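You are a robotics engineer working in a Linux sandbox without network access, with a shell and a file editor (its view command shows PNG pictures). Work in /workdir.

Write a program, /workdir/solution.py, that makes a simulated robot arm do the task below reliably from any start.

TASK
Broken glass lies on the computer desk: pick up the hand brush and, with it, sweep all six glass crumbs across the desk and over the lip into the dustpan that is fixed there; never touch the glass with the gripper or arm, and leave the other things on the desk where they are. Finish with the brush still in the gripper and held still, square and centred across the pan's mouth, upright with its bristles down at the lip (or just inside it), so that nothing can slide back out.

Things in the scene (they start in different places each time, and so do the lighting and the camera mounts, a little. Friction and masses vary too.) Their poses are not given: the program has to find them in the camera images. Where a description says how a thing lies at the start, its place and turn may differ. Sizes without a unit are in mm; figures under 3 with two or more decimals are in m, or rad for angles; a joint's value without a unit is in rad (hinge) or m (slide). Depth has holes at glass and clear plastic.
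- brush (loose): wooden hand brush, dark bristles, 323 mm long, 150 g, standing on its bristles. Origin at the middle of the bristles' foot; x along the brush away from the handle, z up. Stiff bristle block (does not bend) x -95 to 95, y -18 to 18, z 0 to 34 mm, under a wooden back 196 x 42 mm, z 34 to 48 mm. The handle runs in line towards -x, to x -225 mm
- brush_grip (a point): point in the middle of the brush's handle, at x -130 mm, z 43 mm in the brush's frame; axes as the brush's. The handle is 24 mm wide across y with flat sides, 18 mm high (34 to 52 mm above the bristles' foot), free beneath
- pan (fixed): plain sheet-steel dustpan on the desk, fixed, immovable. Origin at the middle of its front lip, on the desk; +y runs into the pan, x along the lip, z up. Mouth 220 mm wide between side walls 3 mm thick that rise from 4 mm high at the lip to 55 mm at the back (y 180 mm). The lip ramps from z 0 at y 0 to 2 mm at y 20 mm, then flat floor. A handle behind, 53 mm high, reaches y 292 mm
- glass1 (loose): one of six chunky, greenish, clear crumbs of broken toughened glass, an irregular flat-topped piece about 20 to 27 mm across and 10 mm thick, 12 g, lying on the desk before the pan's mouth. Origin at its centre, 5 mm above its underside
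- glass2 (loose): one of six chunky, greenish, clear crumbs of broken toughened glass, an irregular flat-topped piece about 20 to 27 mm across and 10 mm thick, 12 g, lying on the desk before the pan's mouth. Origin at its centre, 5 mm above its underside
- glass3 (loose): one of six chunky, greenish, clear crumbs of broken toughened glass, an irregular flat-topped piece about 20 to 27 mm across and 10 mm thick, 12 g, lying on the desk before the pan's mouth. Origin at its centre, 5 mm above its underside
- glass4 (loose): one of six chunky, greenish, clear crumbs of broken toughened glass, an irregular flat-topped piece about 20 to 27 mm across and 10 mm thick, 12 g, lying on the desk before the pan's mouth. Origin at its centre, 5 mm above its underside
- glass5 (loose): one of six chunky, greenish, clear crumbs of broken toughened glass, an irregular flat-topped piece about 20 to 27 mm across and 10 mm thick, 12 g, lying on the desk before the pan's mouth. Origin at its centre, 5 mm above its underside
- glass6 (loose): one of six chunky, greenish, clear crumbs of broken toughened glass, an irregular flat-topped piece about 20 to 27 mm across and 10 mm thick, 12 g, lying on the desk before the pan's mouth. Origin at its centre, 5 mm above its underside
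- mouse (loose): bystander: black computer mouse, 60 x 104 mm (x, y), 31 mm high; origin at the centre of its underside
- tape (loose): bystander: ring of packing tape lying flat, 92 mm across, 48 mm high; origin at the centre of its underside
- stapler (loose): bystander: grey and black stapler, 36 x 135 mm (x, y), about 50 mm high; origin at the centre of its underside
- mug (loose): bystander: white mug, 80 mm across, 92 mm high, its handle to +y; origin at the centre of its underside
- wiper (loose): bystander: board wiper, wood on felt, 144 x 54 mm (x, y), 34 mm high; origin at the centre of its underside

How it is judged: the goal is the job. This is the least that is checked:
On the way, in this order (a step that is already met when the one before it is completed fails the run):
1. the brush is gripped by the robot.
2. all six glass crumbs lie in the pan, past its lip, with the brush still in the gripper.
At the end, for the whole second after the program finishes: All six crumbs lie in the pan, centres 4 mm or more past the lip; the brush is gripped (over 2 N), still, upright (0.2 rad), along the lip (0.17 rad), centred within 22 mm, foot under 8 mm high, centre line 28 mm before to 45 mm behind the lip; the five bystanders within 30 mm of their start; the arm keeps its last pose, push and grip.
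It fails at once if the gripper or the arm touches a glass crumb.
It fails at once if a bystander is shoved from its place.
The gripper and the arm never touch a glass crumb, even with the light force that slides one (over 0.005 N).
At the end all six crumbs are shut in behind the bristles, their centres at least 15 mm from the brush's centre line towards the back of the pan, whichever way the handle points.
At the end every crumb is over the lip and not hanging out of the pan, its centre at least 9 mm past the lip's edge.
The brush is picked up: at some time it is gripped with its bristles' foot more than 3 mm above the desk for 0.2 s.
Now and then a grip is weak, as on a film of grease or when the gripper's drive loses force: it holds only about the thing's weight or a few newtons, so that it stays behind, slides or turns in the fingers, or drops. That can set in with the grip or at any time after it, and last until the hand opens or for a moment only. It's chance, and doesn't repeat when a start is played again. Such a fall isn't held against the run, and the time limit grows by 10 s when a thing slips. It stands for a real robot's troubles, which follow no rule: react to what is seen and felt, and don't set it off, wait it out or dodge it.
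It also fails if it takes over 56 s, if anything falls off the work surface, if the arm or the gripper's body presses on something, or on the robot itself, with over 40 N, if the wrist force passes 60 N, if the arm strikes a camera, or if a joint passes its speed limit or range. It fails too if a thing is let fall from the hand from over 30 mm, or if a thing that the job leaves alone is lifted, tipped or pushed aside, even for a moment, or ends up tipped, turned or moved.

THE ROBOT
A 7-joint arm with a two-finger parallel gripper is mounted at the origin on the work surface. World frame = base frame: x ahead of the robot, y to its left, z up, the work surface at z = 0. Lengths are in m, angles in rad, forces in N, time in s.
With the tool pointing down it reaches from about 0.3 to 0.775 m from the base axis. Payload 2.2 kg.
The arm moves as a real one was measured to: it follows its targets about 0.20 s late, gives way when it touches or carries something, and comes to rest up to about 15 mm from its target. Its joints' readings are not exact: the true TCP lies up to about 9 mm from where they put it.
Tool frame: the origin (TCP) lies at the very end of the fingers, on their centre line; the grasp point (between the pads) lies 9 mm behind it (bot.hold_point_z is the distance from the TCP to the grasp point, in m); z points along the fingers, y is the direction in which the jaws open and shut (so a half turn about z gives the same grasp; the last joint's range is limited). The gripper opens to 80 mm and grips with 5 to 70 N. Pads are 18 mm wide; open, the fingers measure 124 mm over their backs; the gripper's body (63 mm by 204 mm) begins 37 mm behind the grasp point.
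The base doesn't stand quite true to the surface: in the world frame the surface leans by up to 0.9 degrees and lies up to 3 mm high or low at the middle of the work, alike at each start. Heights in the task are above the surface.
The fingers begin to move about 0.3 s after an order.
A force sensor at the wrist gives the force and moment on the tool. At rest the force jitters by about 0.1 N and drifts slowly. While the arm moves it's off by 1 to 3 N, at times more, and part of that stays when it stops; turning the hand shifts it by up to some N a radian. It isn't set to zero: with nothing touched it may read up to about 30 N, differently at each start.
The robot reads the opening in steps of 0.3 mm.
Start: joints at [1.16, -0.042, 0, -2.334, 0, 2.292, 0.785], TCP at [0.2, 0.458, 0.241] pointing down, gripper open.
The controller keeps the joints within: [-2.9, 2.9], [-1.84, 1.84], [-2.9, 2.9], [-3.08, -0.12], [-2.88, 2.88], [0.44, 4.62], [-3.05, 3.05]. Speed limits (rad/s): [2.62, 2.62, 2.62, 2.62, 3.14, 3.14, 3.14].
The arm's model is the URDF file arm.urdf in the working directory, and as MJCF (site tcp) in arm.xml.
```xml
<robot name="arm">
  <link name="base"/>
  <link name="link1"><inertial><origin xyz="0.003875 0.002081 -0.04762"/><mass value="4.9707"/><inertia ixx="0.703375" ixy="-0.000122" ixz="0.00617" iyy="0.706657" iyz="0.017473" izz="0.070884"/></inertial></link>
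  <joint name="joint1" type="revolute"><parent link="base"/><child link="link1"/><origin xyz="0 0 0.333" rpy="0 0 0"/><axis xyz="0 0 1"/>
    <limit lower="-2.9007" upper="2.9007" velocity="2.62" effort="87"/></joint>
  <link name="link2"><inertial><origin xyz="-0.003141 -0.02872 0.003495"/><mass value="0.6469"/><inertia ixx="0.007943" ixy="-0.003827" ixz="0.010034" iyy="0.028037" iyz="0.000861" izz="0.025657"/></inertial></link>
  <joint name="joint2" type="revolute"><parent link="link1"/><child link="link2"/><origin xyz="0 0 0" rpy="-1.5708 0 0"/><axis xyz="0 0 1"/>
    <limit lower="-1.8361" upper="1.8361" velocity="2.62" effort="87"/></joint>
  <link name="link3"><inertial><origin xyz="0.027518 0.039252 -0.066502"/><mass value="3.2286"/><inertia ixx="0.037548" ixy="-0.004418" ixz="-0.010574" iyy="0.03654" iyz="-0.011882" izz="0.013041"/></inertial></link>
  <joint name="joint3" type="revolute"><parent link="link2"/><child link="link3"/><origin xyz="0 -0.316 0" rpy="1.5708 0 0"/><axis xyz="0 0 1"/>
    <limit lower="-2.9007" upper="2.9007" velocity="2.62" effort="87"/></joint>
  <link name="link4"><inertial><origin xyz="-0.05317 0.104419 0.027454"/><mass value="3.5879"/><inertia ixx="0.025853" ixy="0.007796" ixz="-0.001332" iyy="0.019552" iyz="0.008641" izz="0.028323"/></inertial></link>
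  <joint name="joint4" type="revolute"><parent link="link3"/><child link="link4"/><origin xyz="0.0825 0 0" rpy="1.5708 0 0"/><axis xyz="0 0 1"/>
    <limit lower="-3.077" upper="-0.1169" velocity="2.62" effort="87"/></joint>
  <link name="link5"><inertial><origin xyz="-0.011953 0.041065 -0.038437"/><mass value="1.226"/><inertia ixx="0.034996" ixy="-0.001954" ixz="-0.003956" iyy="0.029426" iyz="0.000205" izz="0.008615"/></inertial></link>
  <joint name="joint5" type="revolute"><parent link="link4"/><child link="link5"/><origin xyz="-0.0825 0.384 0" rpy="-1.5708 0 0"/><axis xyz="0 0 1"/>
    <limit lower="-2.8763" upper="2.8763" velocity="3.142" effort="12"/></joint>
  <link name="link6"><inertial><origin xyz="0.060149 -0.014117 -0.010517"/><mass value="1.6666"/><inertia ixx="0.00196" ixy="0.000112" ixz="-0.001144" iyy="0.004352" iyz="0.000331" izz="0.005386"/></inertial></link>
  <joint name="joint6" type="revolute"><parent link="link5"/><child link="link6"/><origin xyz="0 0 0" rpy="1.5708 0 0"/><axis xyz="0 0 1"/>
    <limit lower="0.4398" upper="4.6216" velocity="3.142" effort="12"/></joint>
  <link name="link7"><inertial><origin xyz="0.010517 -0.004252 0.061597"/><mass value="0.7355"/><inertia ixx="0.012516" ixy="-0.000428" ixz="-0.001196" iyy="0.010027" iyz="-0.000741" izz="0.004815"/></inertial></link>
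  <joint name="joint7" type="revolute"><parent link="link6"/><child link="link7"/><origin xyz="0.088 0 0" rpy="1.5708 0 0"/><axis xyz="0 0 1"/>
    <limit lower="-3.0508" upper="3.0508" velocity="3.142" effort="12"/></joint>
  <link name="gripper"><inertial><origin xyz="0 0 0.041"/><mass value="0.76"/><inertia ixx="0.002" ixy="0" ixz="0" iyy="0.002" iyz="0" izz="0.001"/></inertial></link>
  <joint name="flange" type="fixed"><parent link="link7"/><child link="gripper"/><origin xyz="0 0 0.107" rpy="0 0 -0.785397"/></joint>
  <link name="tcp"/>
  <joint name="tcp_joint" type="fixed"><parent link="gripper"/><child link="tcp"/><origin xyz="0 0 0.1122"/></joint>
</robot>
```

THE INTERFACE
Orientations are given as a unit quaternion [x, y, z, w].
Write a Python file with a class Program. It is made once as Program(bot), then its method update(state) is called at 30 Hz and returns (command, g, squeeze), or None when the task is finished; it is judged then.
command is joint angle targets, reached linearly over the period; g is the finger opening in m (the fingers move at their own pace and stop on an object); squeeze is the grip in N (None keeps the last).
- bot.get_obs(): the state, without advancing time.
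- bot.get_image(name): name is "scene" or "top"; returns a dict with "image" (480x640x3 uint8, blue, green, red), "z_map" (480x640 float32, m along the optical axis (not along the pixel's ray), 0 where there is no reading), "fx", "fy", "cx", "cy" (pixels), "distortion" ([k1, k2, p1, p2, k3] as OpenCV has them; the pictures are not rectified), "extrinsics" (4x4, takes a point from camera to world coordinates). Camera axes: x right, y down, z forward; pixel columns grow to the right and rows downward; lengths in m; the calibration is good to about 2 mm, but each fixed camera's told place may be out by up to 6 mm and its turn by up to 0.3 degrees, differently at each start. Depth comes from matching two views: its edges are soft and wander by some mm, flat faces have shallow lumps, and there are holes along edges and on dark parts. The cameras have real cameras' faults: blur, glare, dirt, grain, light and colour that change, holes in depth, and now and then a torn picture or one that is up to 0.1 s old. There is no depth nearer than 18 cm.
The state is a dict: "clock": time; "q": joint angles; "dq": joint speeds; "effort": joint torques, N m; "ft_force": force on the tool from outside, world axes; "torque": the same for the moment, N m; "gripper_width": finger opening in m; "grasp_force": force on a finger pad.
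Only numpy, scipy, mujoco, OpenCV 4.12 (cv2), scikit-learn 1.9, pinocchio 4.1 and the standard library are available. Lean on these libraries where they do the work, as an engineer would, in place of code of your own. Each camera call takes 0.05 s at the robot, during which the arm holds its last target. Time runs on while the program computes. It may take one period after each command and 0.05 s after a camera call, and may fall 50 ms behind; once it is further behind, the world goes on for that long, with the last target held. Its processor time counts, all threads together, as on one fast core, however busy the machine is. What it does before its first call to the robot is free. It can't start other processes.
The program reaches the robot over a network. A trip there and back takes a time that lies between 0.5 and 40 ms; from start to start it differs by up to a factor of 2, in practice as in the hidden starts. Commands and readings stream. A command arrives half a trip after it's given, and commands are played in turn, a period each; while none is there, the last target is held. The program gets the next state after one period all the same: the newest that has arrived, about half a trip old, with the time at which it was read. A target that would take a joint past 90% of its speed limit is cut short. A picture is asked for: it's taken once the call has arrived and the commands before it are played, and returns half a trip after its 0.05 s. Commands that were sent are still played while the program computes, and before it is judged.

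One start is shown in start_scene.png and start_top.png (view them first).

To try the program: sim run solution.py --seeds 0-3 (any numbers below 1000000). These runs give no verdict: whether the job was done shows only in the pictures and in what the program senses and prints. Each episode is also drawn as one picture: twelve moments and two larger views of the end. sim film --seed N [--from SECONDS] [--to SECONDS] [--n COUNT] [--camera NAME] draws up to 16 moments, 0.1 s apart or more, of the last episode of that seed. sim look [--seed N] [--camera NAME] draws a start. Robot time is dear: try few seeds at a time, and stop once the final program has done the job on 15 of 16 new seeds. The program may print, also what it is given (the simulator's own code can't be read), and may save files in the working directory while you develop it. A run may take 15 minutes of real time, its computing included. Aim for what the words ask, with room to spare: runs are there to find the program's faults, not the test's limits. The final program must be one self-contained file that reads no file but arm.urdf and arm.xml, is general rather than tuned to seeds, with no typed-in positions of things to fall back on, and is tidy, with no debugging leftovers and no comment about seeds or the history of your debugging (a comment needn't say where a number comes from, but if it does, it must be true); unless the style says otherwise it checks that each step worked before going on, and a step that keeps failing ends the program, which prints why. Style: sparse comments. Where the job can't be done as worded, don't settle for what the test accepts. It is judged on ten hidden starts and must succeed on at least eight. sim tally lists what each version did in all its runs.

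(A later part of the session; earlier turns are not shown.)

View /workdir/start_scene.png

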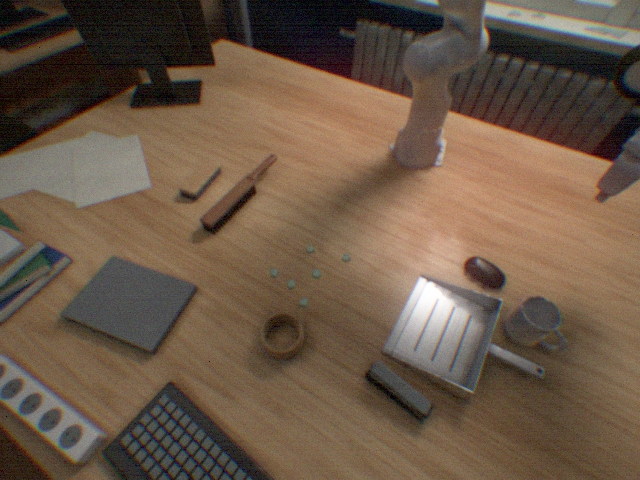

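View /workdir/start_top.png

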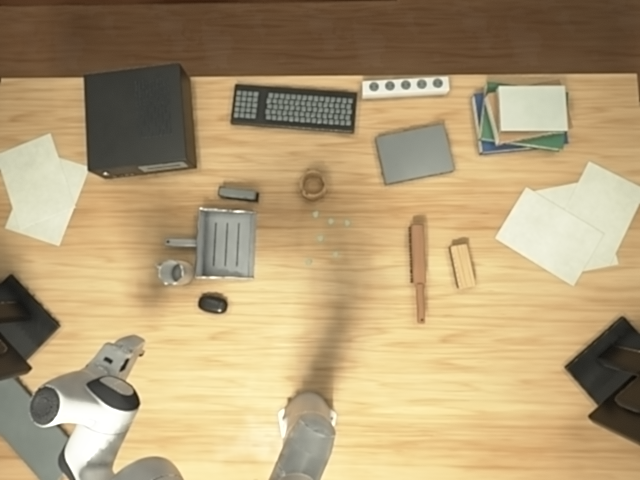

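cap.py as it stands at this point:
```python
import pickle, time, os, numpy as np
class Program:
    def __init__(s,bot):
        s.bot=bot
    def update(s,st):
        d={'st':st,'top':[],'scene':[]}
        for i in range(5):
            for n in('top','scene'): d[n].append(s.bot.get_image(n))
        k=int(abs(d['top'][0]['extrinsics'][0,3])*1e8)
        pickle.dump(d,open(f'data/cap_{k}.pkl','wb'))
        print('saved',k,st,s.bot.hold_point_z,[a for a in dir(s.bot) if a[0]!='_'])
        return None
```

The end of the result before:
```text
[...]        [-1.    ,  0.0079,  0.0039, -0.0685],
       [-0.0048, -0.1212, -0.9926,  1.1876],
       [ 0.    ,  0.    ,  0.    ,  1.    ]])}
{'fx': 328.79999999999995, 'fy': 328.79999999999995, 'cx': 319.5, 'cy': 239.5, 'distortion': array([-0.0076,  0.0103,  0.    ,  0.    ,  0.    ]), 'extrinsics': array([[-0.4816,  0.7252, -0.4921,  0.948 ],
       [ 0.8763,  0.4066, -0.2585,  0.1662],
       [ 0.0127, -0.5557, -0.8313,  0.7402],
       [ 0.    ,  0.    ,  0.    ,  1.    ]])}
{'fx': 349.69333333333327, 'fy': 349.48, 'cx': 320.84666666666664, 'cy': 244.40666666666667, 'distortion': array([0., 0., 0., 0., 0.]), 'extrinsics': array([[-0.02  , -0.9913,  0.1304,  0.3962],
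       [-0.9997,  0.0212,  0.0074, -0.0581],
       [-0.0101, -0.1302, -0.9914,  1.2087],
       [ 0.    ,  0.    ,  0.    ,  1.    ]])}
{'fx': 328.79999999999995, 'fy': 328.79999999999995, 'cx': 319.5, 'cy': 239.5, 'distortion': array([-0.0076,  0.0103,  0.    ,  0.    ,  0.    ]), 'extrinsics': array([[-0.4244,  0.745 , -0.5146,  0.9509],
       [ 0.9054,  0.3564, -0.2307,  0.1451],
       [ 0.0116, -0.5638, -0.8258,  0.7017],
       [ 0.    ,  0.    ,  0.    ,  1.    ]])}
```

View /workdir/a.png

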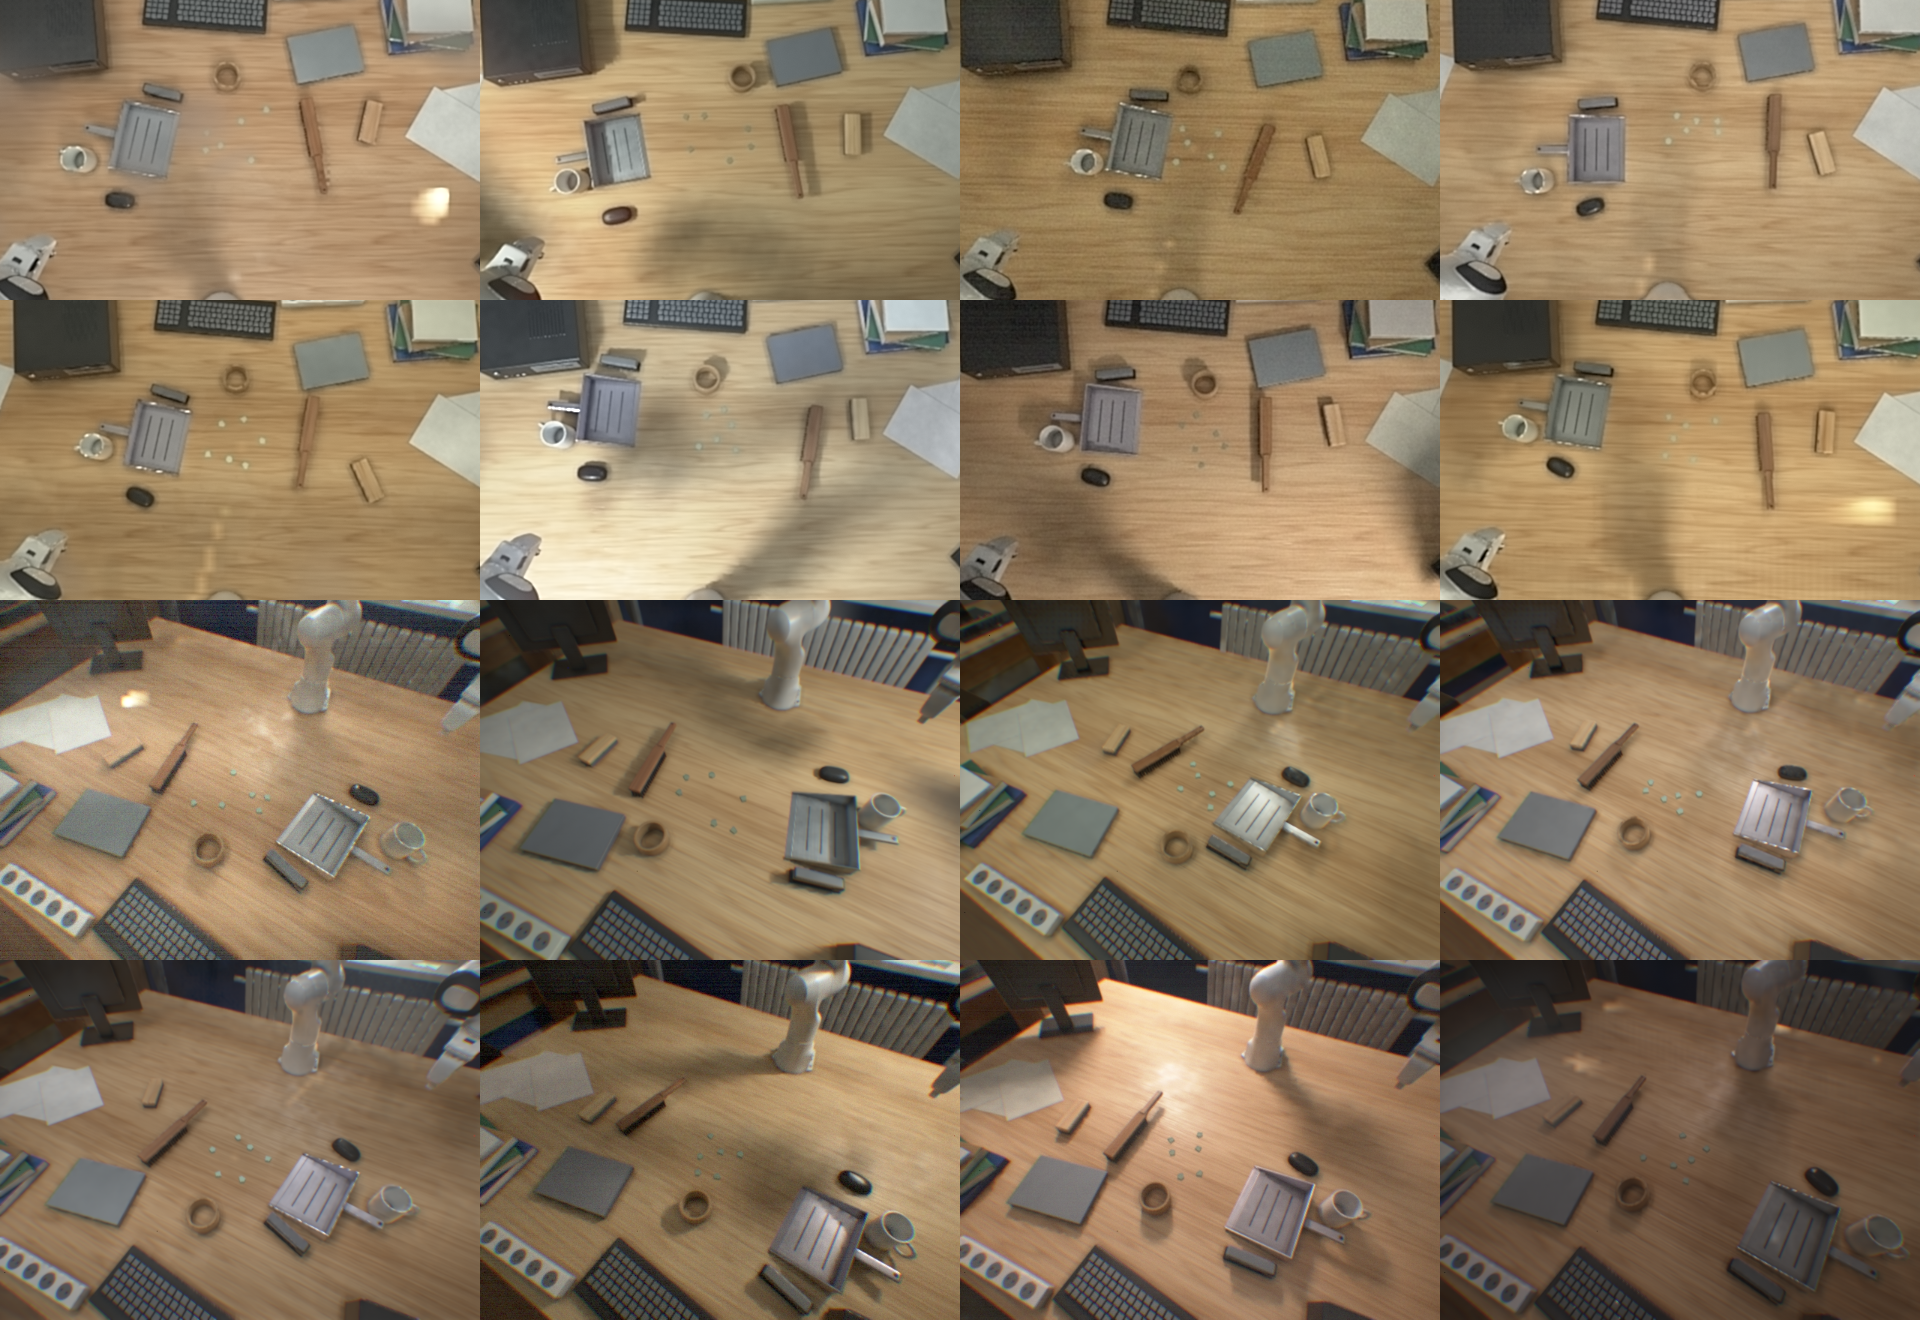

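```bash
cd /workdir; cat > v2.py <<'E'
import pickle,numpy as np,cv2,sys,warnings
warnings.simplefilter('ignore')
np.set_printoptions(precision=4,suppress=True)
def cloud(f,z):
    v,u=np.mgrid[:480,:640]
    K=np.array([[f['fx'],0,f['cx']],[0,f['fy'],f['cy']],[0,0,1]])
    n=cv2.undistortPoints(np.dstack([u,v]).reshape(-1,1,2).astype('f4'),K,f['distortion']).reshape(480,640,2)
    P=np.dstack([n*z[...,None],z]);E=f['extrinsics']
    return P@E[:3,:3].T+E[:3,3],K
r=.002
xs=np.arange(.85,.2,-r);ys=np.arange(.55,-.6,-r)
X,Y=np.meshgrid(xs,ys,indexing='ij')
rows=[]
for i in map(int,sys.argv[1:]):
    d=pickle.load(open(f'data/s{i}.pkl','rb'))
    for n in('top','scene'):
        f=d[n][0]
        Z=np.array([g['z_map'] for g in d[n]]);Z[Z==0]=np.nan
        z=np.nanmedian(Z,0);im=np.mean([g['image'] for g in d[n]],0).astype('f4')
        P,K=cloud(f,z)
        m=(P[...,0]>.25)&(P[...,0]<.8)&(abs(P[...,1])<.5)&(abs(P[...,2])<.03)
        Q=P[m];k=np.ones(len(Q),bool);A=np.c_[Q[:,0]-.5,Q[:,1],np.ones(len(Q))]
        for t in(.01,.005,.004,.003):
            c=np.linalg.lstsq(A[k],Q[k,2],rcond=None)[0];e=Q[:,2]-A@c;k=abs(e)<t
        print(i,n,c,1.48*np.median(abs(e)),np.nanmedian(np.nanstd(Z,0)[m]))
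        H=P[...,2]-(c[0]*(P[...,0]-.5)+c[1]*P[...,1]+c[2])
        W=np.dstack([X,Y,c[0]*(X-.5)+c[1]*Y+c[2]]).reshape(-1,3)
        E=np.linalg.inv(f['extrinsics'])
        uv=cv2.projectPoints(W,cv2.Rodrigues(E[:3,:3])[0],E[:3,3],K,f['distortion'])[0].reshape(*X.shape,2).astype('f4')
        o=cv2.remap(im,uv,None,cv2.INTER_CUBIC).clip(0,255).astype('u1')
        h=cv2.remap(H.astype('f4'),uv,None,cv2.INTER_NEAREST)
        hc=cv2.applyColorMap(((np.nan_to_num(h)+.01)/.07*255).clip(0,255).astype('u1'),cv2.COLORMAP_TURBO);hc[np.isnan(h)]=0
        l=np.log(o.astype('f4')+5);g=l[...,1]-l[...,2];g-=np.median(g)
        rows.append(np.hstack([o,hc,cv2.cvtColor((g*500+60).clip(0,255).astype('u1'),8)]))
cv2.imwrite('a.png',np.vstack(rows))
E
python v2.py 1 2 3 4 6 7;python v2.py 0 5
```

View /workdir/a.png

```text
1 top [-0.0002  0.0125 -0.0046] 0.0018804259782660784 0.0020662306
1 scene [ 0.0015  0.0102 -0.0046] 0.0012660497987443547 0.001464817
2 top [0.0042 0.0074 0.0031] 0.0017866376060629834 0.002046077
2 scene [ 0.0014  0.012  -0.0049] 0.0013153817594451671 0.001528503
3 top [ 0.0009  0.0039 -0.0029] 0.0018081401809031143 0.0020709785
3 scene [ 0.0021  0.0054 -0.002 ] 0.0013239624028365106 0.0015384001
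4 top [-0.0005  0.0067 -0.002 ] 0.001859225681293347 0.0020655794
4 scene [-0.0017  0.0083  0.0012] 0.001318309151164021 0.0015438553
6 top [ 0.002   0.0031 -0.0023] 0.0018077380834953041 0.00202665
6 scene [0.0038 0.0073 0.0012] 0.0013486036371180348 0.0015460877
7 top [ 0.0055  0.0062 -0.0017] 0.0017338891537088592 0.0020109022
7 scene [-0.0008  0.0086 -0.0006] 0.0013128030686693016 0.00144177
0 top [ 0.0008  0.009  -0.0003] 0.0017176123489749857 0.001988748
0 scene [-0.0033  0.0108  0.0021] 0.001334952703572277 0.0015456956
5 top [ 0.0017  0.008  -0.0019] 0.0017027463992716468 0.0020092665
5 scene [-0.      0.0057  0.0012] 0.0013051192817382599 0.0015071299
```

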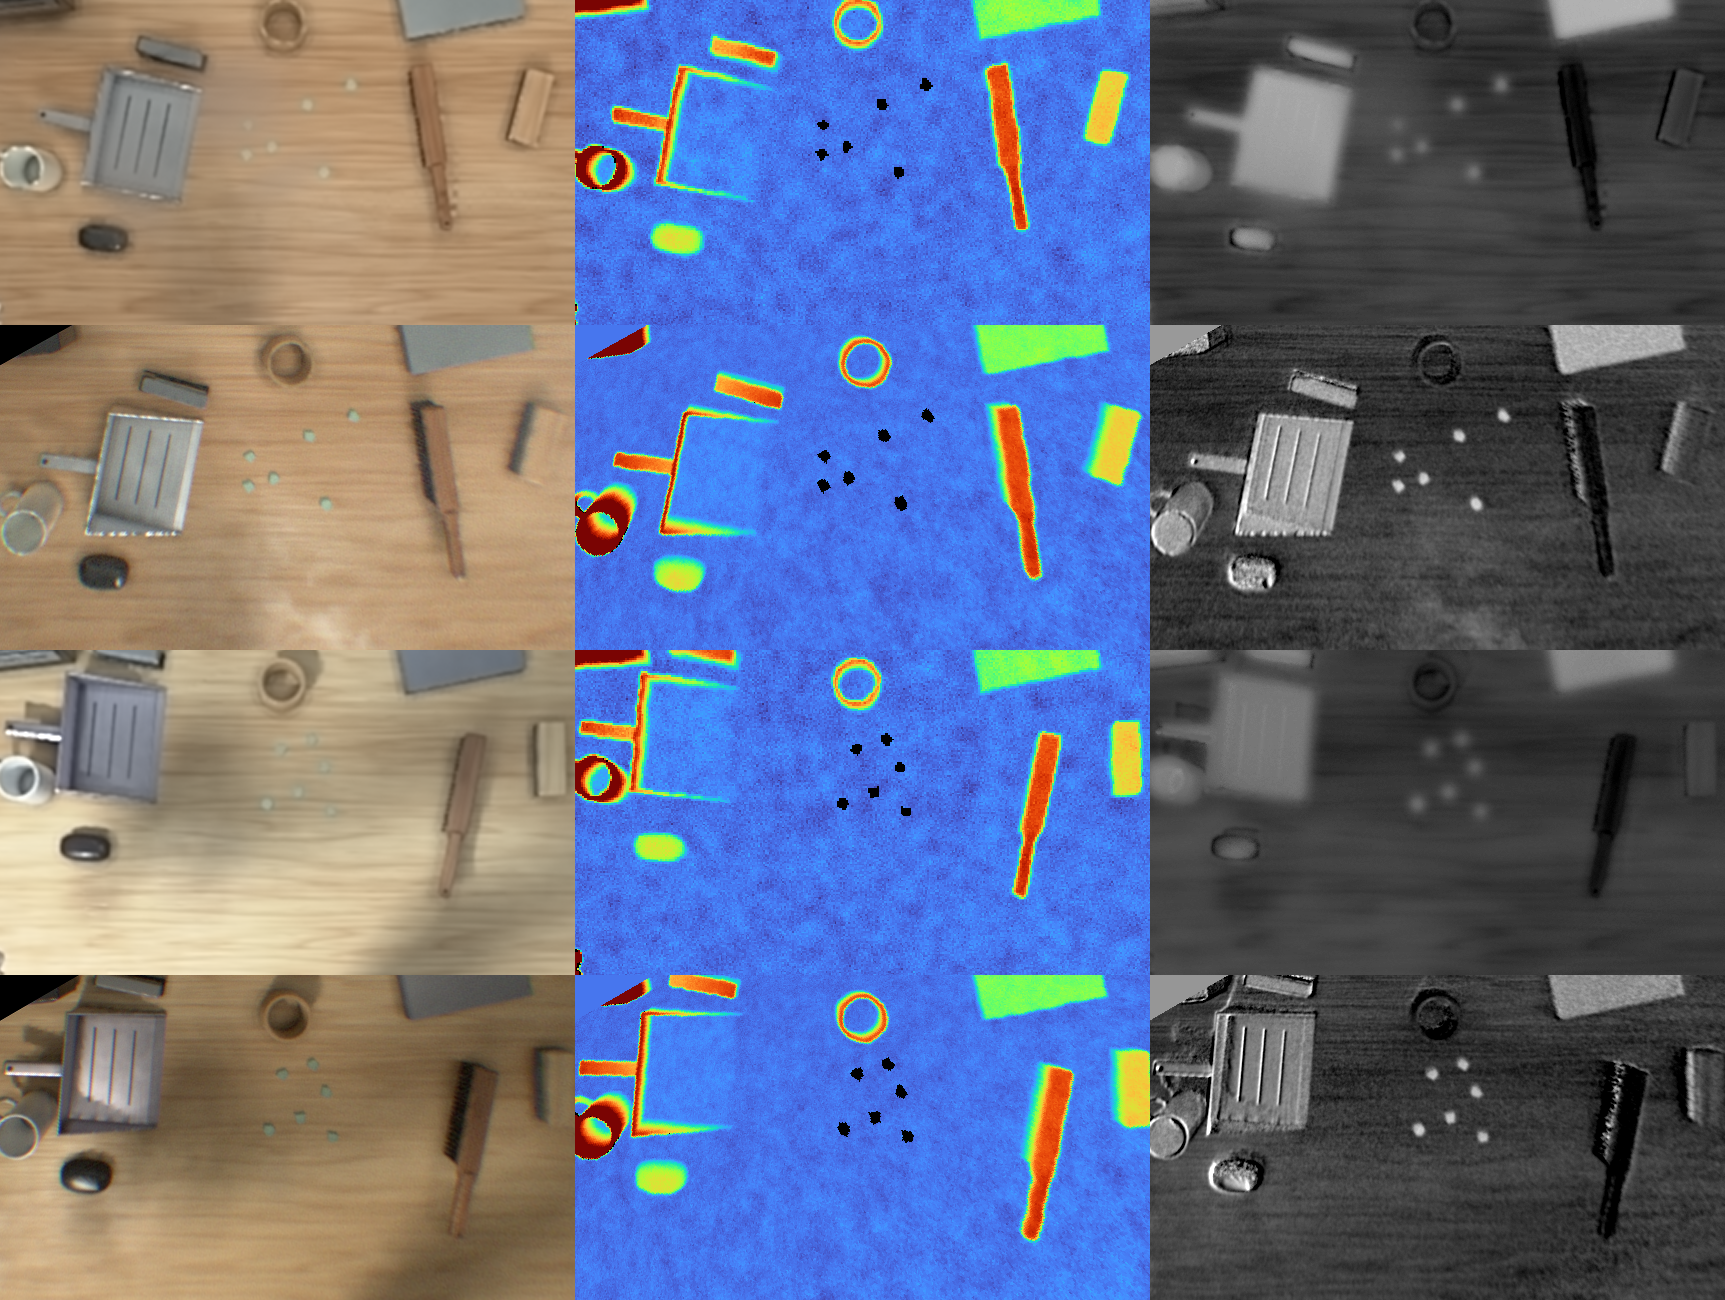

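```bash
cd /workdir; cat > v3.py <<'E'
import sys;A=sys.argv[1:];
src=open('v2.py').read().split('r=.002')[0];exec(src)
rows=[]
for i in map(int,A):
    d=pickle.load(open(f'data/s{i}.pkl','rb'))
    for n in('top','scene'):
        f=d[n][0]
        z=f['z_map'].copy();z[z==0]=np.nan
        P,K=cloud(f,z)
        m=(P[...,0]>.25)&(P[...,0]<.8)&(abs(P[...,1])<.5)&(abs(P[...,2])<.03)
        Q=P[m];k=np.ones(len(Q),bool);A_=np.c_[Q[:,0]-.5,Q[:,1],np.ones(len(Q))]
        for t in(.01,.005,.004,.003):
            c=np.linalg.lstsq(A_[k],Q[k,2],rcond=None)[0];e=Q[:,2]-A_@c;k=abs(e)<t
        H=P[...,2]-(c[0]*(P[...,0]-.5)+c[1]*P[...,1]+c[2])
        hc=cv2.applyColorMap(((np.nan_to_num(H)+.01)/.07*255).clip(0,255).astype('u1'),cv2.COLORMAP_TURBO);hc[np.isnan(H)]=0
        o=np.zeros((600,1000,3),'u1');m=H>.007
        for j in np.argsort(H[m]) if 0 else [0]:
            od=np.argsort(H[m])
            for p,cc in zip(P[m][od],hc[m][od]): cv2.circle(o,(int((.5-p[1])*1000),int((.85-p[0])*1000)),1,cc.tolist(),-1)
        rows.append(np.hstack([o,cv2.resize(hc,(800,600),interpolation=0)]))
cv2.imwrite('a.png',np.vstack(rows))
E
python v3.py 1
```

View /workdir/a.png

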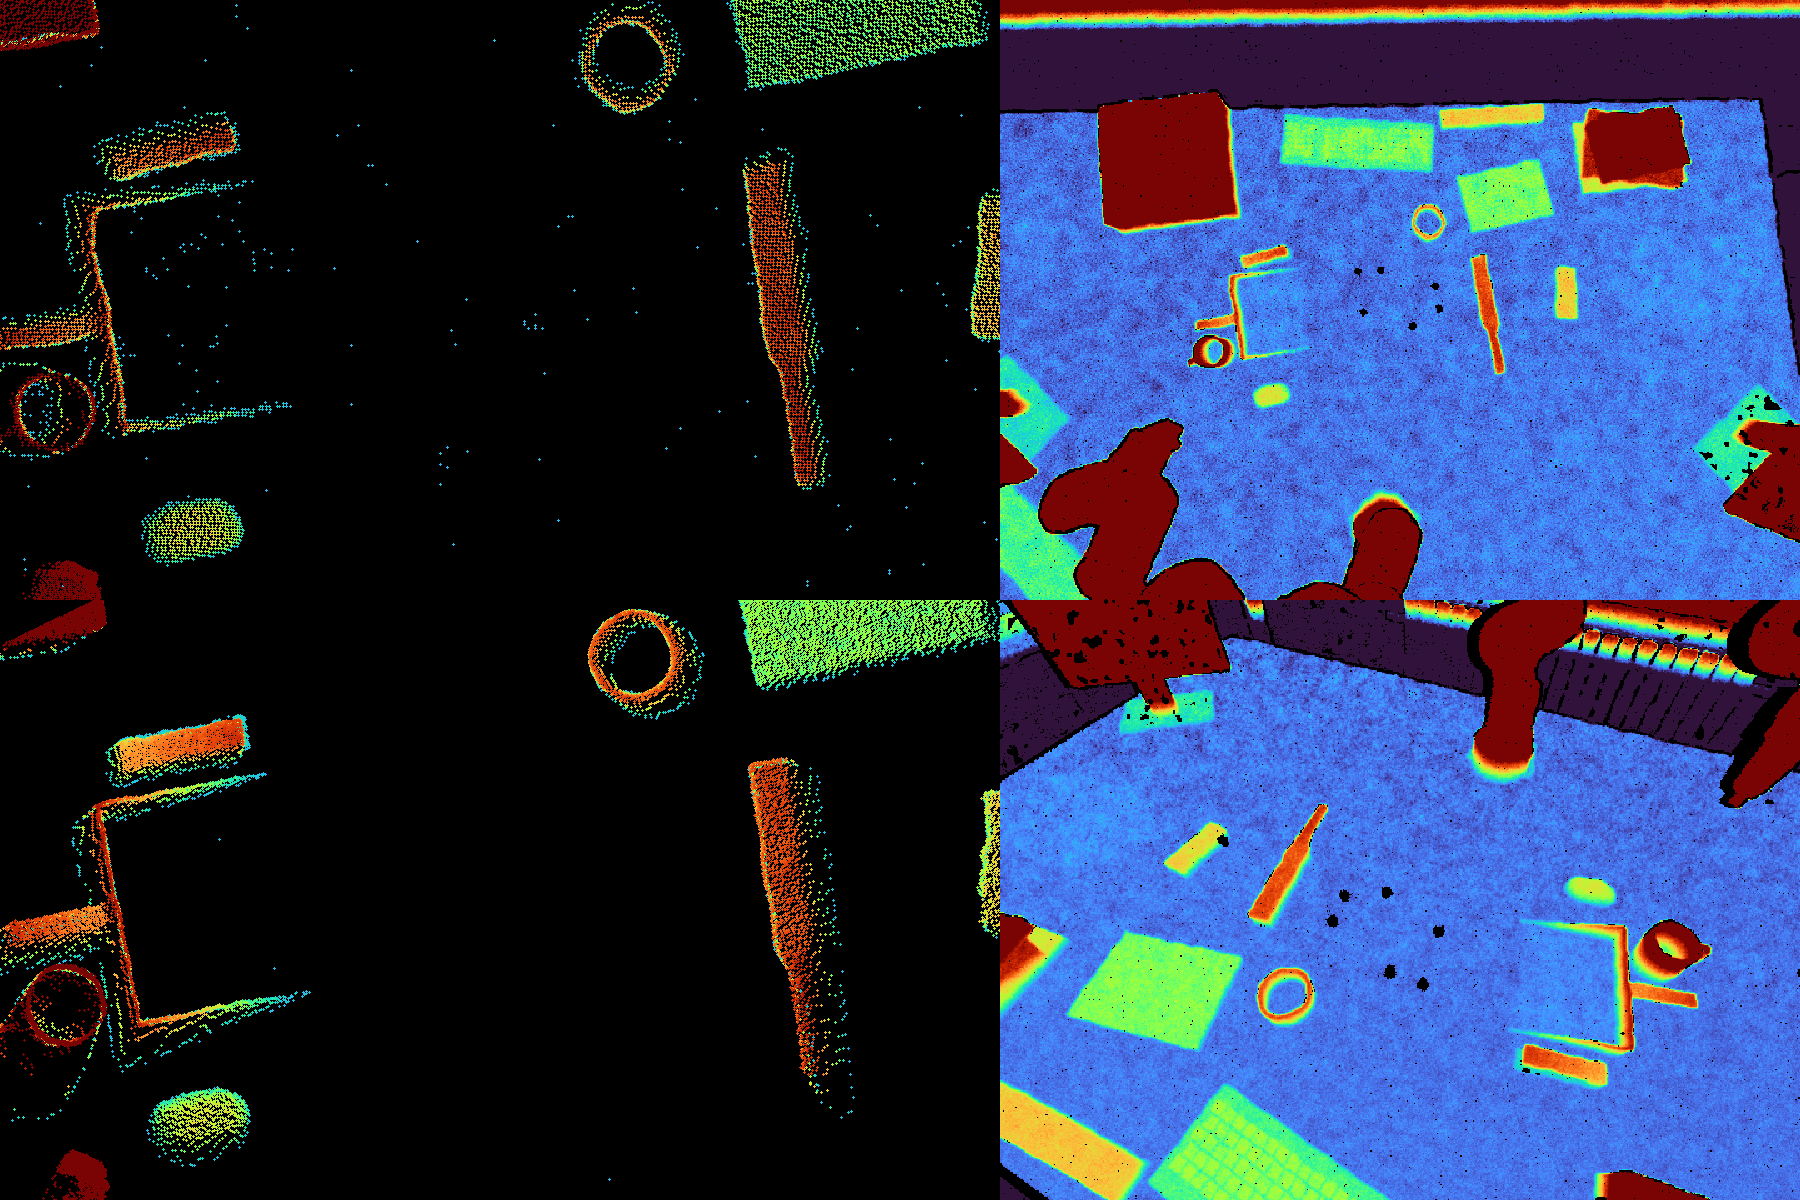

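```bash
cd /workdir; sed -i 's/range(5)/range(3)/; s/print(.saved.*/print("saved",k)/' cap.py; sim run cap.py --seeds 8-23 | grep saved | awk '{print "mv data/cap_"$2".pkl data/s"NR+7".pkl"}' | sh
cat > p1.py <<'E'
"""Sweep glass crumbs into a fixed dustpan with a hand brush."""
import cv2
import mujoco
import numpy as np
from scipy.spatial import cKDTree
from scipy.spatial.transform import Rotation

cv2.setNumThreads(1)

DT = 1 / 30
CRUMBS = 6
WORK_LO, WORK_HI = np.array([0.18, -0.62]), np.array([0.92, 0.62])
CELL = 0.004


class Failure(Exception):
    pass


def pose(x=0.0, y=0.0, z=0.0, yaw=0.0, pitch=0.0, roll=0.0):
    T = np.eye(4)
    T[:3, :3] = Rotation.from_euler("ZYX", [yaw, pitch, roll]).as_matrix()
    T[:3, 3] = x, y, z
    return T


def unpose(T):
    return np.r_[T[:3, 3], Rotation.from_matrix(T[:3, :3]).as_euler("ZYX")]


def apply(T, points):
    return points @ T[:3, :3].T + T[:3, 3]


def wrap(angle):
    return (angle + np.pi) % (2 * np.pi) - np.pi


inv = np.linalg.inv


def box(x0, x1, y0, y1, z0, z1, *cuts):
    """Convex solid as rows (n, d) with n . p <= d, from sizes in mm."""
    faces = [(-1, 0, 0, -x0), (1, 0, 0, x1), (0, -1, 0, -y0), (0, 1, 0, y1),
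             (0, 0, -1, -z0), (0, 0, 1, z1), *cuts]
    return np.array(faces, float) * [1, 1, 1, 0.001]


WALL_SLOPE = (0, -51 / 180, 1, 4)
BRUSH = [box(-95, 95, -18, 18, 0, 34), box(-98, 98, -21, 21, 34, 48),
         box(-225, -98, -12, 12, 34, 52)]
PAN = [box(-113, -110, 0, 183, 0, 55, WALL_SLOPE), box(110, 113, 0, 183, 0, 55, WALL_SLOPE),
       box(-113, 113, 180, 183, 0, 55), box(-110, 110, 10, 180, 0, 2),
       box(-13, 13, 183, 292, 45, 53)]
HAND = [box(-22, 22, -50, 50, -50, 5), box(-42, 42, -112, 112, -150, -38)]


def corners(solids):
    return np.array([(x, y, z) for s in solids for x in (-s[0, 3], s[1, 3])
                     for y in (-s[2, 3], s[3, 3]) for z in (-s[4, 3], s[5, 3])])


def cast(solids, T, eye, rays):
    """Depth at which each ray (3 x N) meets the solids placed at T."""
    origin = apply(inv(T), eye)
    depth = np.full(rays.shape[1], np.inf, np.float32)
    for s in solids:
        slope = (s[:, :3] @ T[:3, :3].T).astype(np.float32) @ rays + np.float32(1e-12)
        t = (s[:, 3] - s[:, :3] @ origin).astype(np.float32)[:, None] / slope
        near = np.where(slope < 0, t, 0).max(0)
        far = np.where(slope > 0, t, np.inf).min(0)
        depth = np.where(near < far, np.minimum(near, depth), depth)
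    return depth


class Camera:
    def __init__(self, bot, name):
        self.bot, self.name = bot, name
        f = bot.get_image(name)
        self.K = np.array([[f["fx"], 0, f["cx"]], [0, f["fy"], f["cy"]], [0, 0, 1]])
        self.distortion = np.asarray(f["distortion"], float)
        self.T = np.array(f["extrinsics"], float)
        self.shape = f["z_map"].shape
        pixels = np.indices(self.shape, np.float32)[::-1].reshape(2, -1).T
        flat = cv2.undistortPoints(pixels[:, None].copy(), self.K, self.distortion)
        self.lens = np.dstack([flat.reshape(*self.shape, 2), np.ones(self.shape, np.float32)])
        self.place(self.T)

    def place(self, T):
        self.T, self.eye = T, T[:3, 3]
        self.rays = cv2.transform(self.lens, T[:3, :3])

    def look(self, count=3):
        frames = [self.bot.get_image(self.name) for _ in range(count)]
        self.image = np.mean([f["image"] for f in frames], 0, dtype=np.float32)
        depths = [f["z_map"] for f in frames]
        if count == 3:
            a, b, c = depths
            self.depth = np.maximum(np.minimum(a, b), np.minimum(np.maximum(a, b), c))
        else:
            self.depth = depths[0]

    def points(self, step=1):
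        z = self.depth[::step, ::step]
        p = self.rays[::step, ::step][z > 0] * z[z > 0][:, None] + self.eye.astype(np.float32)
        return p[((p[:, :2] > WORK_LO) & (p[:, :2] < WORK_HI)).all(1)]

    def project(self, points):
        local = apply(inv(self.T), points)
        return cv2.projectPoints(local, np.zeros(3), np.zeros(3), self.K, self.distortion)[0][:, 0]

    def desk_plane(self):
        """Coefficients of z = a x + b y + c."""
        p = self.points(3)
        A = np.c_[p[:, :2], np.ones(len(p))]
        plane = np.array([0, 0, np.median(p[:, 2])])
        for band in (0.015, 0.007, 0.004, 0.004):
            near = abs(p[:, 2] - A @ plane) < band
            plane = np.linalg.lstsq(A[near], p[near, 2], rcond=None)[0]
        return plane

    def height_map(self):
        p = self.points()
        cells = ((p[:, :2] - WORK_LO) / CELL).round().astype(int)
        heights = np.zeros(((WORK_HI - WORK_LO) / CELL).round().astype(int) + 1, np.float32)
        np.maximum.at(heights, tuple(cells.T), p[:, 2])
        return heights

    def fit(self, solids, guess, free, hand=None, rounds=6):
        """Refine a pose by comparing rendered with measured depth; also gives the share that agrees."""
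        p = np.array(guess, float)
        uv = self.project(apply(pose(*p), corners(solids)))
        lo = np.clip(uv.min(0).astype(int) - 10, 0, np.array(self.shape[::-1]) - 8)
        hi = np.maximum(uv.max(0).astype(int) + 11, lo + 8)
        window = np.s_[lo[1]:hi[1], lo[0]:hi[0]]
        seen = self.depth[window]
        rays = self.rays[window].reshape(-1, 3).T.copy()
        desk = (-self.eye[2] / rays[2]).astype(np.float32)

        def outline(shape, T, grow):
            hit = np.isfinite(cast(shape, T, self.eye, rays)).reshape(seen.shape)
            return cv2.dilate(hit.astype(np.uint8), np.ones((grow, grow), np.uint8)).ravel() > 0

        def render(q, near):
            z = desk.copy()
            z[near] = np.minimum(z[near], cast(solids, pose(*q), self.eye, rays[:, near]))
            # Stereo depth fattens and softens edges.
            z = cv2.erode(z.reshape(seen.shape), FAT)
            return cv2.GaussianBlur(z, (0, 0), SOFT).ravel()

        valid = seen.ravel() > 0
        if hand is not None:
            valid &= ~outline(HAND, hand, 5)
        steps = np.diag([0.0015, 0.0015, 0.0015, 0.012, 0.012, 0.05])[free]
        for i in range(rounds):
            near = outline(solids, pose(*p), 7)
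            use = near & valid
            if use.sum() < 100:
                return p, 0.0
            model = render(p, near)
            error = (seen.ravel() - model)[use]
            J = np.array([(render(p + s, near) - render(p - s, near))[use] / 2 for s in steps], float)
            weight = 1 / (1 + (error / max(0.03 / 2 ** i, 0.008)) ** 2)
            move = np.linalg.solve((J * weight) @ J.T + 1e-6 * np.eye(len(J)), J @ (weight * error))
            p += np.clip(move, -5, 5) @ steps
            if i and abs(move).max() < 0.15:
                break
        raised = (desk - model)[use] > 0.02
        return p, float((abs(error[raised]) < 0.01).sum() / max(raised.sum(), 50))

    def crumbs(self):
        """Centres and areas of the patches that are both holes in the depth and greenish."""
        holes = (self.depth == 0).astype(np.uint8)
        holes = cv2.morphologyEx(holes, cv2.MORPH_OPEN, np.ones((3, 3), np.uint8))
        _, labels, stats, centres = cv2.connectedComponentsWithStats(holes)
        found = []
        for i in range(1, len(stats)):
            u, v, w, h, size = stats[i]
            ray = self.rays[int(centres[i, 1]), int(centres[i, 0])]
            reach = (0.006 - self.eye[2]) / ray[2]
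            spot = (self.eye + reach * ray)[:2]
            if min(u, v) < 6 or not ((spot > WORK_LO) & (spot < WORK_HI)).all():
                continue
            window = np.s_[v - 6:v + h + 6, u - 6:u + w + 6]
            blob = labels[window] == i
            z, rays = self.depth[window], self.rays[window]
            ring = (z > 0) & (cv2.dilate(blob.astype(np.uint8), np.ones((5, 5), np.uint8)) == 0)
            low = ring & (abs(self.eye[2] + z * rays[..., 2]) < 0.008)
            if low.sum() < 0.25 * ring.sum() or not low.any():
                continue
            colour = np.log(self.image[window] + 5)
            green = colour[..., 1] - colour[..., 2]
            area = size * reach ** 2 / (self.K[0, 0] * self.K[1, 1] * -ray[2])
            spots = self.eye[:2] + rays[blob][:, :2] * (0.006 - self.eye[2]) / rays[blob][:, 2:]
            found.append(np.r_[spots.mean(0), area*1e6, green[blob].mean() - np.median(green[low])])
        return np.array(found)

FAT=np.ones((3,3),np.uint8);SOFT=1.0

def search(heights, solids):
    """Coarse place and turn of a shape in a height map."""
    low = np.where(heights < 0.07, np.minimum(heights, 0.05), 0).astype(np.float32)
    middle = (corners(solids).min(0) + corners(solids).max(0)) / 2
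    half = int(np.linalg.norm((corners(solids) - middle)[:, :2], axis=1).max() / CELL) + 4
    grid = (np.indices((2 * half + 1,) * 2).reshape(2, -1) - half) * CELL
    x, y = grid + middle[:2, None]
    model = np.zeros(len(x), np.float32)
    for s in solids:
        inside = (s[:4, :2] @ [x, y] <= s[:4, 3:] + CELL).all(0)
        top = (s[5:, 3:] - s[5:, :2] @ [x, y]).min(0)
        model = np.maximum(model, inside * np.minimum(top, 0.05)).astype(np.float32)
    model = model.reshape(2 * half + 1, -1)
    region = cv2.dilate((model > 0).astype(np.float32), np.ones((7, 7), np.uint8))
    model = cv2.GaussianBlur((model - model.sum() / region.sum()) * region, (0, 0), 1)
    low = cv2.copyMakeBorder(low, half, half, half, half, cv2.BORDER_CONSTANT)
    best = (-np.inf,)
    for degrees in range(-180, 180, 5):
        turn = cv2.getRotationMatrix2D((half, half), degrees, 1)
        score = cv2.matchTemplate(low, cv2.warpAffine(model, turn, model.shape), cv2.TM_CCORR)
        _, peak, _, cell = cv2.minMaxLoc(score)
        best = max(best, (peak, cell[1], cell[0], np.radians(degrees)))
    x, y = WORK_LO + np.array(best[1:3]) * CELL
    return unpose(pose(x, y, 0, best[3]) @ pose(-middle[0], -middle[1]))
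E
cat > t1.py <<'E'
import os;os.environ['OMP_NUM_THREADS']='1';os.environ['OPENBLAS_NUM_THREADS']='1'
import pickle,time,sys,p1
from p1 import *
np.set_printoptions(precision=3,suppress=True,linewidth=170)
class B:
    def __init__(s,i): s.d=pickle.load(open(f'data/s{i}.pkl','rb'));s.k=0
    def get_image(s,n): s.k+=1;return s.d[n][s.k%len(s.d[n])]
for i in range(24):
    b=B(i);t=time.time();C=[Camera(b,n) for n in('top','scene')]
    for c in C:
        c.look();a=c.desk_plane();c.place(inv(pose(0,0,a[2],0,-a[0],a[1]))@c.T)
    t1=time.time();h=C[0].height_map();g=[search(h,PAN),search(h,BRUSH)];t2=time.time()
    print(i,'pan',g[0][[0,1,3]],'brush',g[1][[0,1,3]],t1-t,t2-t1)
    for c in C:
        t=time.time()
        p,s=c.fit(PAN,g[0],[0,1,3],rounds=12);q,r=c.fit(BRUSH,g[1],[0,1,2,3,4,5],rounds=12);t=time.time()-t
        k=c.crumbs();Ti=inv(pose(*p));xy=apply(Ti,np.c_[k[:,:2],k[:,0]*0])[:,:2];o=np.argsort(xy[:,0])
        print('  ',unpose(Ti@pose(*q))*1000//1,round(s,2),round(r,2),round(t,2),(xy[o].T*1000).astype(int).tolist(),k[:,2].min()//1,k[:,2].max()//1,k[:,3].min().round(2))
E
python t1.py
```

```text
0 pan [ 0.563  0.164 -0.175] brush [ 0.615 -0.297  0.175] 0.09450244903564453 0.2941560745239258
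   [ 142. -454.   -4.  343.    5. -239.] 0.6 0.77 0.05 [[-4, 3, 27, 60, 121, 176], [-266, -110, -155, -101, -209, -287]] 224.0 400.0 0.04
   [ 144. -440.   -6.  359.  -16.  290.] 0.69 0.78 0.17 [[4, 8, 32, 65, 128, 185], [-267, -110, -156, -100, -207, -284]] 402.0 582.0 0.21
1 pan [0.561 0.216 0.175] brush [ 0.591 -0.273  0.175] 0.07502484321594238 0.2795393466949463
   [ -56. -496.   -4.  -19.    3. -201.] 0.6 0.74 0.07 [[-110, -78, -46, -13, 61, 71], [-279, -361, -152, -363, -222, -159]] 255.0 421.0 0.03
   [ -68. -479.   -5.  -44.  -20.  270.] 0.77 0.8 0.17 [[-113, -82, -46, -18, 59, 68], [-275, -357, -150, -360, -221, -157]] 361.0 524.0 0.17
2 pan [ 0.551  0.052 -0.175] brush [ 0.536 -0.262 -0.349] 0.07804441452026367 0.30483365058898926
   [  35. -315.   -4. -200.   -4.  -88.] 0.51 0.7 0.08 [[-44, -33, -2, 28, 73, 79], [-37, -197, -151, -63, -36, -163]] 193.0 368.0 0.09
   [  36. -305.   -6. -217.   -2.  362.] 0.62 0.81 0.15 [[-43, -32, -2, 29, 74, 78], [-37, -197, -150, -63, -35, -163]] 394.0 507.0 0.23
3 pan [0.512 0.158 0.   ] brush [ 0.62  -0.352  0.   ] 0.07734870910644531 0.2942354679107666
   [  88. -523.   -2.  -57.   -9. -244.] 0.65 0.79 0.07 [[-258, -251, 28, 59, 65, 96, 99, 117], [459, 425, -152, -324, -214, -323, -249, -181]] 104.0 387.0 0.06
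   [  78. -504.   -6.  -50.  -24.  304.] 0.75 0.78 0.12 [[29, 59, 65, 96, 98, 117, 174], [-149, -321, -211, -320, -247, -179, 76]] 41.0 499.0 0.02
4 pan [ 0.563  0.152 -0.175] brush [ 0.635 -0.279 -0.175] 0.07243752479553223 0.3064908981323242
   [ 142. -417.   -4.    6.   -3. -154.] 0.52 0.8 0.06 [[-409, -40, -28, -24, 54, 89, 120], [331, -220, -160, -85, -262, -112, -186]] 100.0 390.0 0.04
   [ 138. -405.   -6.    1.  -17.  260.] 0.67 0.83 0.1 [[-35, -25, -21, 60, 93, 123], [-219, -160, -84, -262, -110, -185]] 407.0 559.0 0.21
5 pan [ 0.659  0.227 -0.087] brush [ 0.583 -0.371 -0.175] 0.08809089660644531 0.2890818119049072
   [ -22. -610.   -4.  -88.    0. -249.] 0.63 0.76 0.04 [[-100, -95, -67, -14, 14, 38], [-347, -219, -279, -327, -237, -295]] 333.0 381.0 0.05
   [ -29. -593.   -5. -112.  -10.  352.] 0.79 0.81 0.09 [[-99, -95, -67, -11, 15, 39], [-346, -218, -278, -324, -236, -294]] 423.0 485.0 0.19
6 pan [0.644 0.146 0.   ] brush [ 0.624 -0.284  0.   ] 0.0776524543762207 0.29917287826538086
   [  -2. -434.   -4.   27.  -33.  -84.] 0.65 0.78 0.09 [[-426, -409, -405, -139, -87, -72, -30, -4, 33], [385, 447, 434, -218, -195, -295, -264, -145, -194]] 98.0 374.0 0.03
   [   2. -423.   -5.   47.  -18.  216.] 0.73 0.81 0.12 [[-135, -80, -65, -25, 0, 37], [-217, -193, -294, -263, -143, -190]] 418.0 487.0 0.12
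7 pan [ 0.647  0.223 -0.087] brush [ 0.567 -0.318  0.087] 0.07014799118041992 0.28951454162597656
   [ -21. -557.   -4.  186.    4. -207.] 0.57 0.79 0.06 [[-109, -107, -45, 4, 28, 34], [-317, -222, -241, -278, -214, -375]] 270.0 419.0 0.07
   [ -21. -546.   -6.  191.  -14.  219.] 0.78 0.78 0.15 [[-106, -103, -41, 7, 30, 38, 188], [-318, -222, -240, -277, -214, -375, 161]] 25.0 541.0 -0.0
8 pan [0.537 0.143 0.087] brush [ 0.604 -0.376  0.   ] 0.0792694091796875 0.32680249214172363
   [  10. -533.   -4. -129.    4. -243.] 0.65 0.81 0.07 [[-312, -284, -64, -62, -7, 36, 89, 110], [445, 434, -284, -130, -173, -227, -238, -120]] 93.0 369.0 -0.01
   [   4. -519.   -6. -155.   -9.  271.] 0.76 0.82 0.13 [[-64, -63, -9, 35, 87, 109], [-284, -132, -173, -227, -240, -122]] 367.0 543.0 0.13
9 pan [0.597 0.079 0.087] brush [ 0.637 -0.228  0.262] 0.06753420829772949 0.2785332202911377
   [  10. -314.   -4.  199.   -1. -216.] 0.57 0.73 0.07 [[-121, -60, -54, 21, 35, 53], [-38, -66, -123, -220, -92, -151]] 281.0 402.0 0.0
   [   4. -307.   -5.  193.  -23.   78.] 0.69 0.78 0.2 [[-119, -59, -54, 22, 36, 53], [-37, -65, -121, -220, -92, -150]] 377.0 560.0 0.12
10 pan [ 0.627  0.076 -0.175] brush [ 0.621 -0.3    0.262] 0.07580280303955078 0.3046243190765381
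   [  46. -379.   -4.  388.  -13. -226.] 0.54 0.74 0.06 [[-81, -79, -15, 10, 23, 27], [-149, -80, -213, -80, -173, -24]] 298.0 396.0 0.06
   [  43. -374.   -4.  410.  -13.   -6.] 0.63 0.75 0.13 [[-81, -77, -14, 10, 25, 29], [-148, -79, -213, -78, -175, -23]] 410.0 546.0 0.17
11 pan [ 0.583  0.096 -0.175] brush [ 0.604 -0.294 -0.349] 0.06965851783752441 0.27855682373046875
   [  88. -380.   -5. -138.    2. -129.] 0.54 0.73 0.07 [[-10, 5, 44, 86, 89, 113], [-159, -110, -159, -118, -41, -170]] 272.0 374.0 0.02
   [  86. -368.   -6. -133.  -10.  312.] 0.66 0.82 0.08 [[-6, 8, 46, 91, 91, 117], [-160, -109, -159, -41, -116, -169]] 377.0 533.0 0.21
12 pan [ 0.511  0.216 -0.175] brush [ 0.575 -0.31  -0.087] 0.0721735954284668 0.29474830627441406
   [ 129. -518.   -3.   34.    2. -219.] 0.62 0.78 0.09 [[12, 16, 32, 58, 84, 134], [-283, -345, -135, -174, -293, -256]] 270.0 381.0 0.08
   [ 120. -507.   -6.    9.  -11.  337.] 0.74 0.8 0.13 [[13, 16, 33, 58, 85, 135], [-286, -346, -137, -176, -296, -259]] 454.0 548.0 0.14
13 pan [ 0.563  0.159 -0.087] brush [ 0.516 -0.208  0.   ] 0.07741308212280273 0.28997206687927246
   [  -8. -372.   -5.   69.   11.  -44.] 0.64 0.78 0.08 [[-21, -9, 33, 80, 96, 113], [-203, -238, -163, -201, -275, -141]] 265.0 359.0 0.05
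   [  -7. -377.   -5.   96.  -20. -159.] 0.68 0.7 0.14 [[-14, -4, 37, 86, 102, 116, 179, 292], [-204, -238, -161, -199, -273, -139, 437, 256]] 15.0 522.0 -0.06
14 pan [0.661 0.064 0.175] brush [ 0.611 -0.362 -0.087] 0.06699275970458984 0.26677680015563965
   [-113. -421.   -4. -237.  -11. -241.] 0.52 0.78 0.06 [[-187, -105, -91, -47, -23, -1], [-46, -115, -47, -23, -165, -73]] 269.0 384.0 0.04
   [-116. -405.   -5. -254.  -16.  303.] 0.72 0.81 0.09 [[-185, -105, -103, -90, -73, -46, -23, 0], [-44, -115, -409, -45, -415, -20, -163, -73]] 141.0 505.0 -0.06
15 pan [ 0.563  0.144 -0.175] brush [ 0.551 -0.379 -0.175] 0.07036733627319336 0.32080626487731934
   [  81. -526.   -4.    1.    1. -249.] 0.57 0.78 0.04 [[-386, -374, -31, -15, 12, 17, 68, 84], [415, 386, -129, -195, -283, -85, -140, -255]] 101.0 372.0 0.01
   [  81. -510.   -5.  -10.  -15.  317.] 0.69 0.83 0.11 [[-29, -11, 15, 21, 42, 69, 71, 87], [-128, -195, -282, -85, 155, -139, -512, -253]] 57.0 526.0 0.03
16 pan [ 0.563  0.135 -0.087] brush [ 0.582 -0.317  0.436] 0.07355880737304688 0.31189584732055664
   [  51. -454.   -4.  479.  -12. -126.] 0.67 0.73 0.09 [[-66, -52, -9, 27, 31, 66], [-212, -100, -222, -285, -140, -99]] 247.0 403.0 0.04
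   [  50. -456.   -3.  508.  -15. -255.] 0.73 0.76 0.18 [[-65, -52, -9, 25, 31, 65], [-209, -97, -220, -283, -138, -97]] 394.0 562.0 0.16
17 pan [ 0.567  0.147 -0.087] brush [ 0.555 -0.302  0.087] 0.06769537925720215 0.28081703186035156
   [   7. -456.   -3.  141.   -7. -237.] 0.61 0.81 0.09 [[-363, -50, -32, -2, 29, 61, 84], [449, -94, -227, -146, -227, -172, -273]] 99.0 364.0 0.04
   [   2. -456.   -5.  168.  -32. -294.] 0.73 0.63 0.18 [[-293, -107, -99, -50, -31, -2, 28, 61, 83], [-379, -235, -272, -93, -225, -144, -226, -171, -273]] 172.0 570.0 0.0
18 pan [ 0.523  0.128 -0.175] brush [ 0.615 -0.269  0.175] 0.07129788398742676 0.2815084457397461
   [ 161. -384.   -4.  358.    0. -202.] 0.56 0.79 0.09 [[-342, 13, 20, 27, 88, 88, 121], [418, -67, -227, -149, -223, -51, -157]] 176.0 390.0 -0.01
   [ 152. -378.   -6.  354.  -15.  173.] 0.66 0.81 0.08 [[13, 22, 28, 89, 90, 123], [-65, -228, -150, -224, -51, -158]] 429.0 510.0 0.15
19 pan [ 0.543  0.228 -0.175] brush [ 0.524 -0.284  0.   ] 0.07527756690979004 0.30933594703674316
   [  74. -515.   -4.  175.   18. -198.] 0.62 0.77 0.07 [[11, 29, 81, 112, 140, 164], [-151, -268, -281, -159, -311, -248]] 234.0 377.0 0.06
   [  63. -503.   -6.  155.  -15.  306.] 0.74 0.77 0.11 [[10, 26, 79, 112, 138, 162], [-151, -269, -281, -159, -313, -249]] 383.0 510.0 0.2
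20 pan [0.54  0.082 0.   ] brush [ 0.626 -0.301  0.436] 0.07353782653808594 0.2746429443359375
   [  85. -393.   -3.  403.   -1. -262.] 0.64 0.76 0.09 [[-289, -51, -30, -16, 25, 72, 125], [502, -189, -105, -158, -87, -113, -237]] 96.0 398.0 0.04
   [  85. -400.   -2.  414.  -19. -361.] 0.67 0.78 0.08 [[-49, -26, -14, 27, 75, 126], [-189, -103, -157, -86, -112, -237]] 394.0 538.0 0.19
21 pan [ 0.619  0.148 -0.175] brush [ 0.612 -0.33  -0.349] 0.06817007064819336 0.2729356288909912
   [  77. -482.   -3. -199.  -12. -179.] 0.55 0.77 0.06 [[-475, -97, -49, -34, 28, 59, 86], [323, -229, -249, -180, -212, -153, -308]] 91.0 399.0 0.01
   [  81. -470.   -5. -222.  -12.  284.] 0.69 0.86 0.16 [[-96, -46, -31, 31, 63, 90], [-232, -250, -181, -214, -155, -311]] 419.0 538.0 0.12
22 pan [0.557 0.099 0.087] brush [ 0.588 -0.246  0.349] 0.07544279098510742 0.2942993640899658
   [  23. -354.   -3.  303.   -8. -226.] 0.66 0.73 0.13 [[-319, -263, -68, -32, -6, 41, 58, 94], [470, 497, -241, -178, -62, -256, -45, -114]] 96.0 409.0 0.02
   [  20. -355.   -3.  300.  -19. -207.] 0.69 0.74 0.16 [[-68, -30, -4, 39, 59, 96], [-240, -176, -62, -256, -46, -114]] 427.0 502.0 -0.03
23 pan [ 0.571  0.18  -0.175] brush [ 0.595 -0.25  -0.087] 0.07104825973510742 0.26284360885620117
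   [  93. -424.   -4.   83.    1. -175.] 0.55 0.76 0.04 [[-390, -37, 23, 26, 68, 84, 114], [375, -176, -271, -107, -297, -183, -271]] 101.0 363.0 0.04
   [  87. -413.   -5.   84.  -14.  236.] 0.73 0.8 0.17 [[-36, 25, 27, 70, 84, 116, 184], [-175, -271, -107, -297, -183, -272, 62]] 33.0 524.0 -0.09
```

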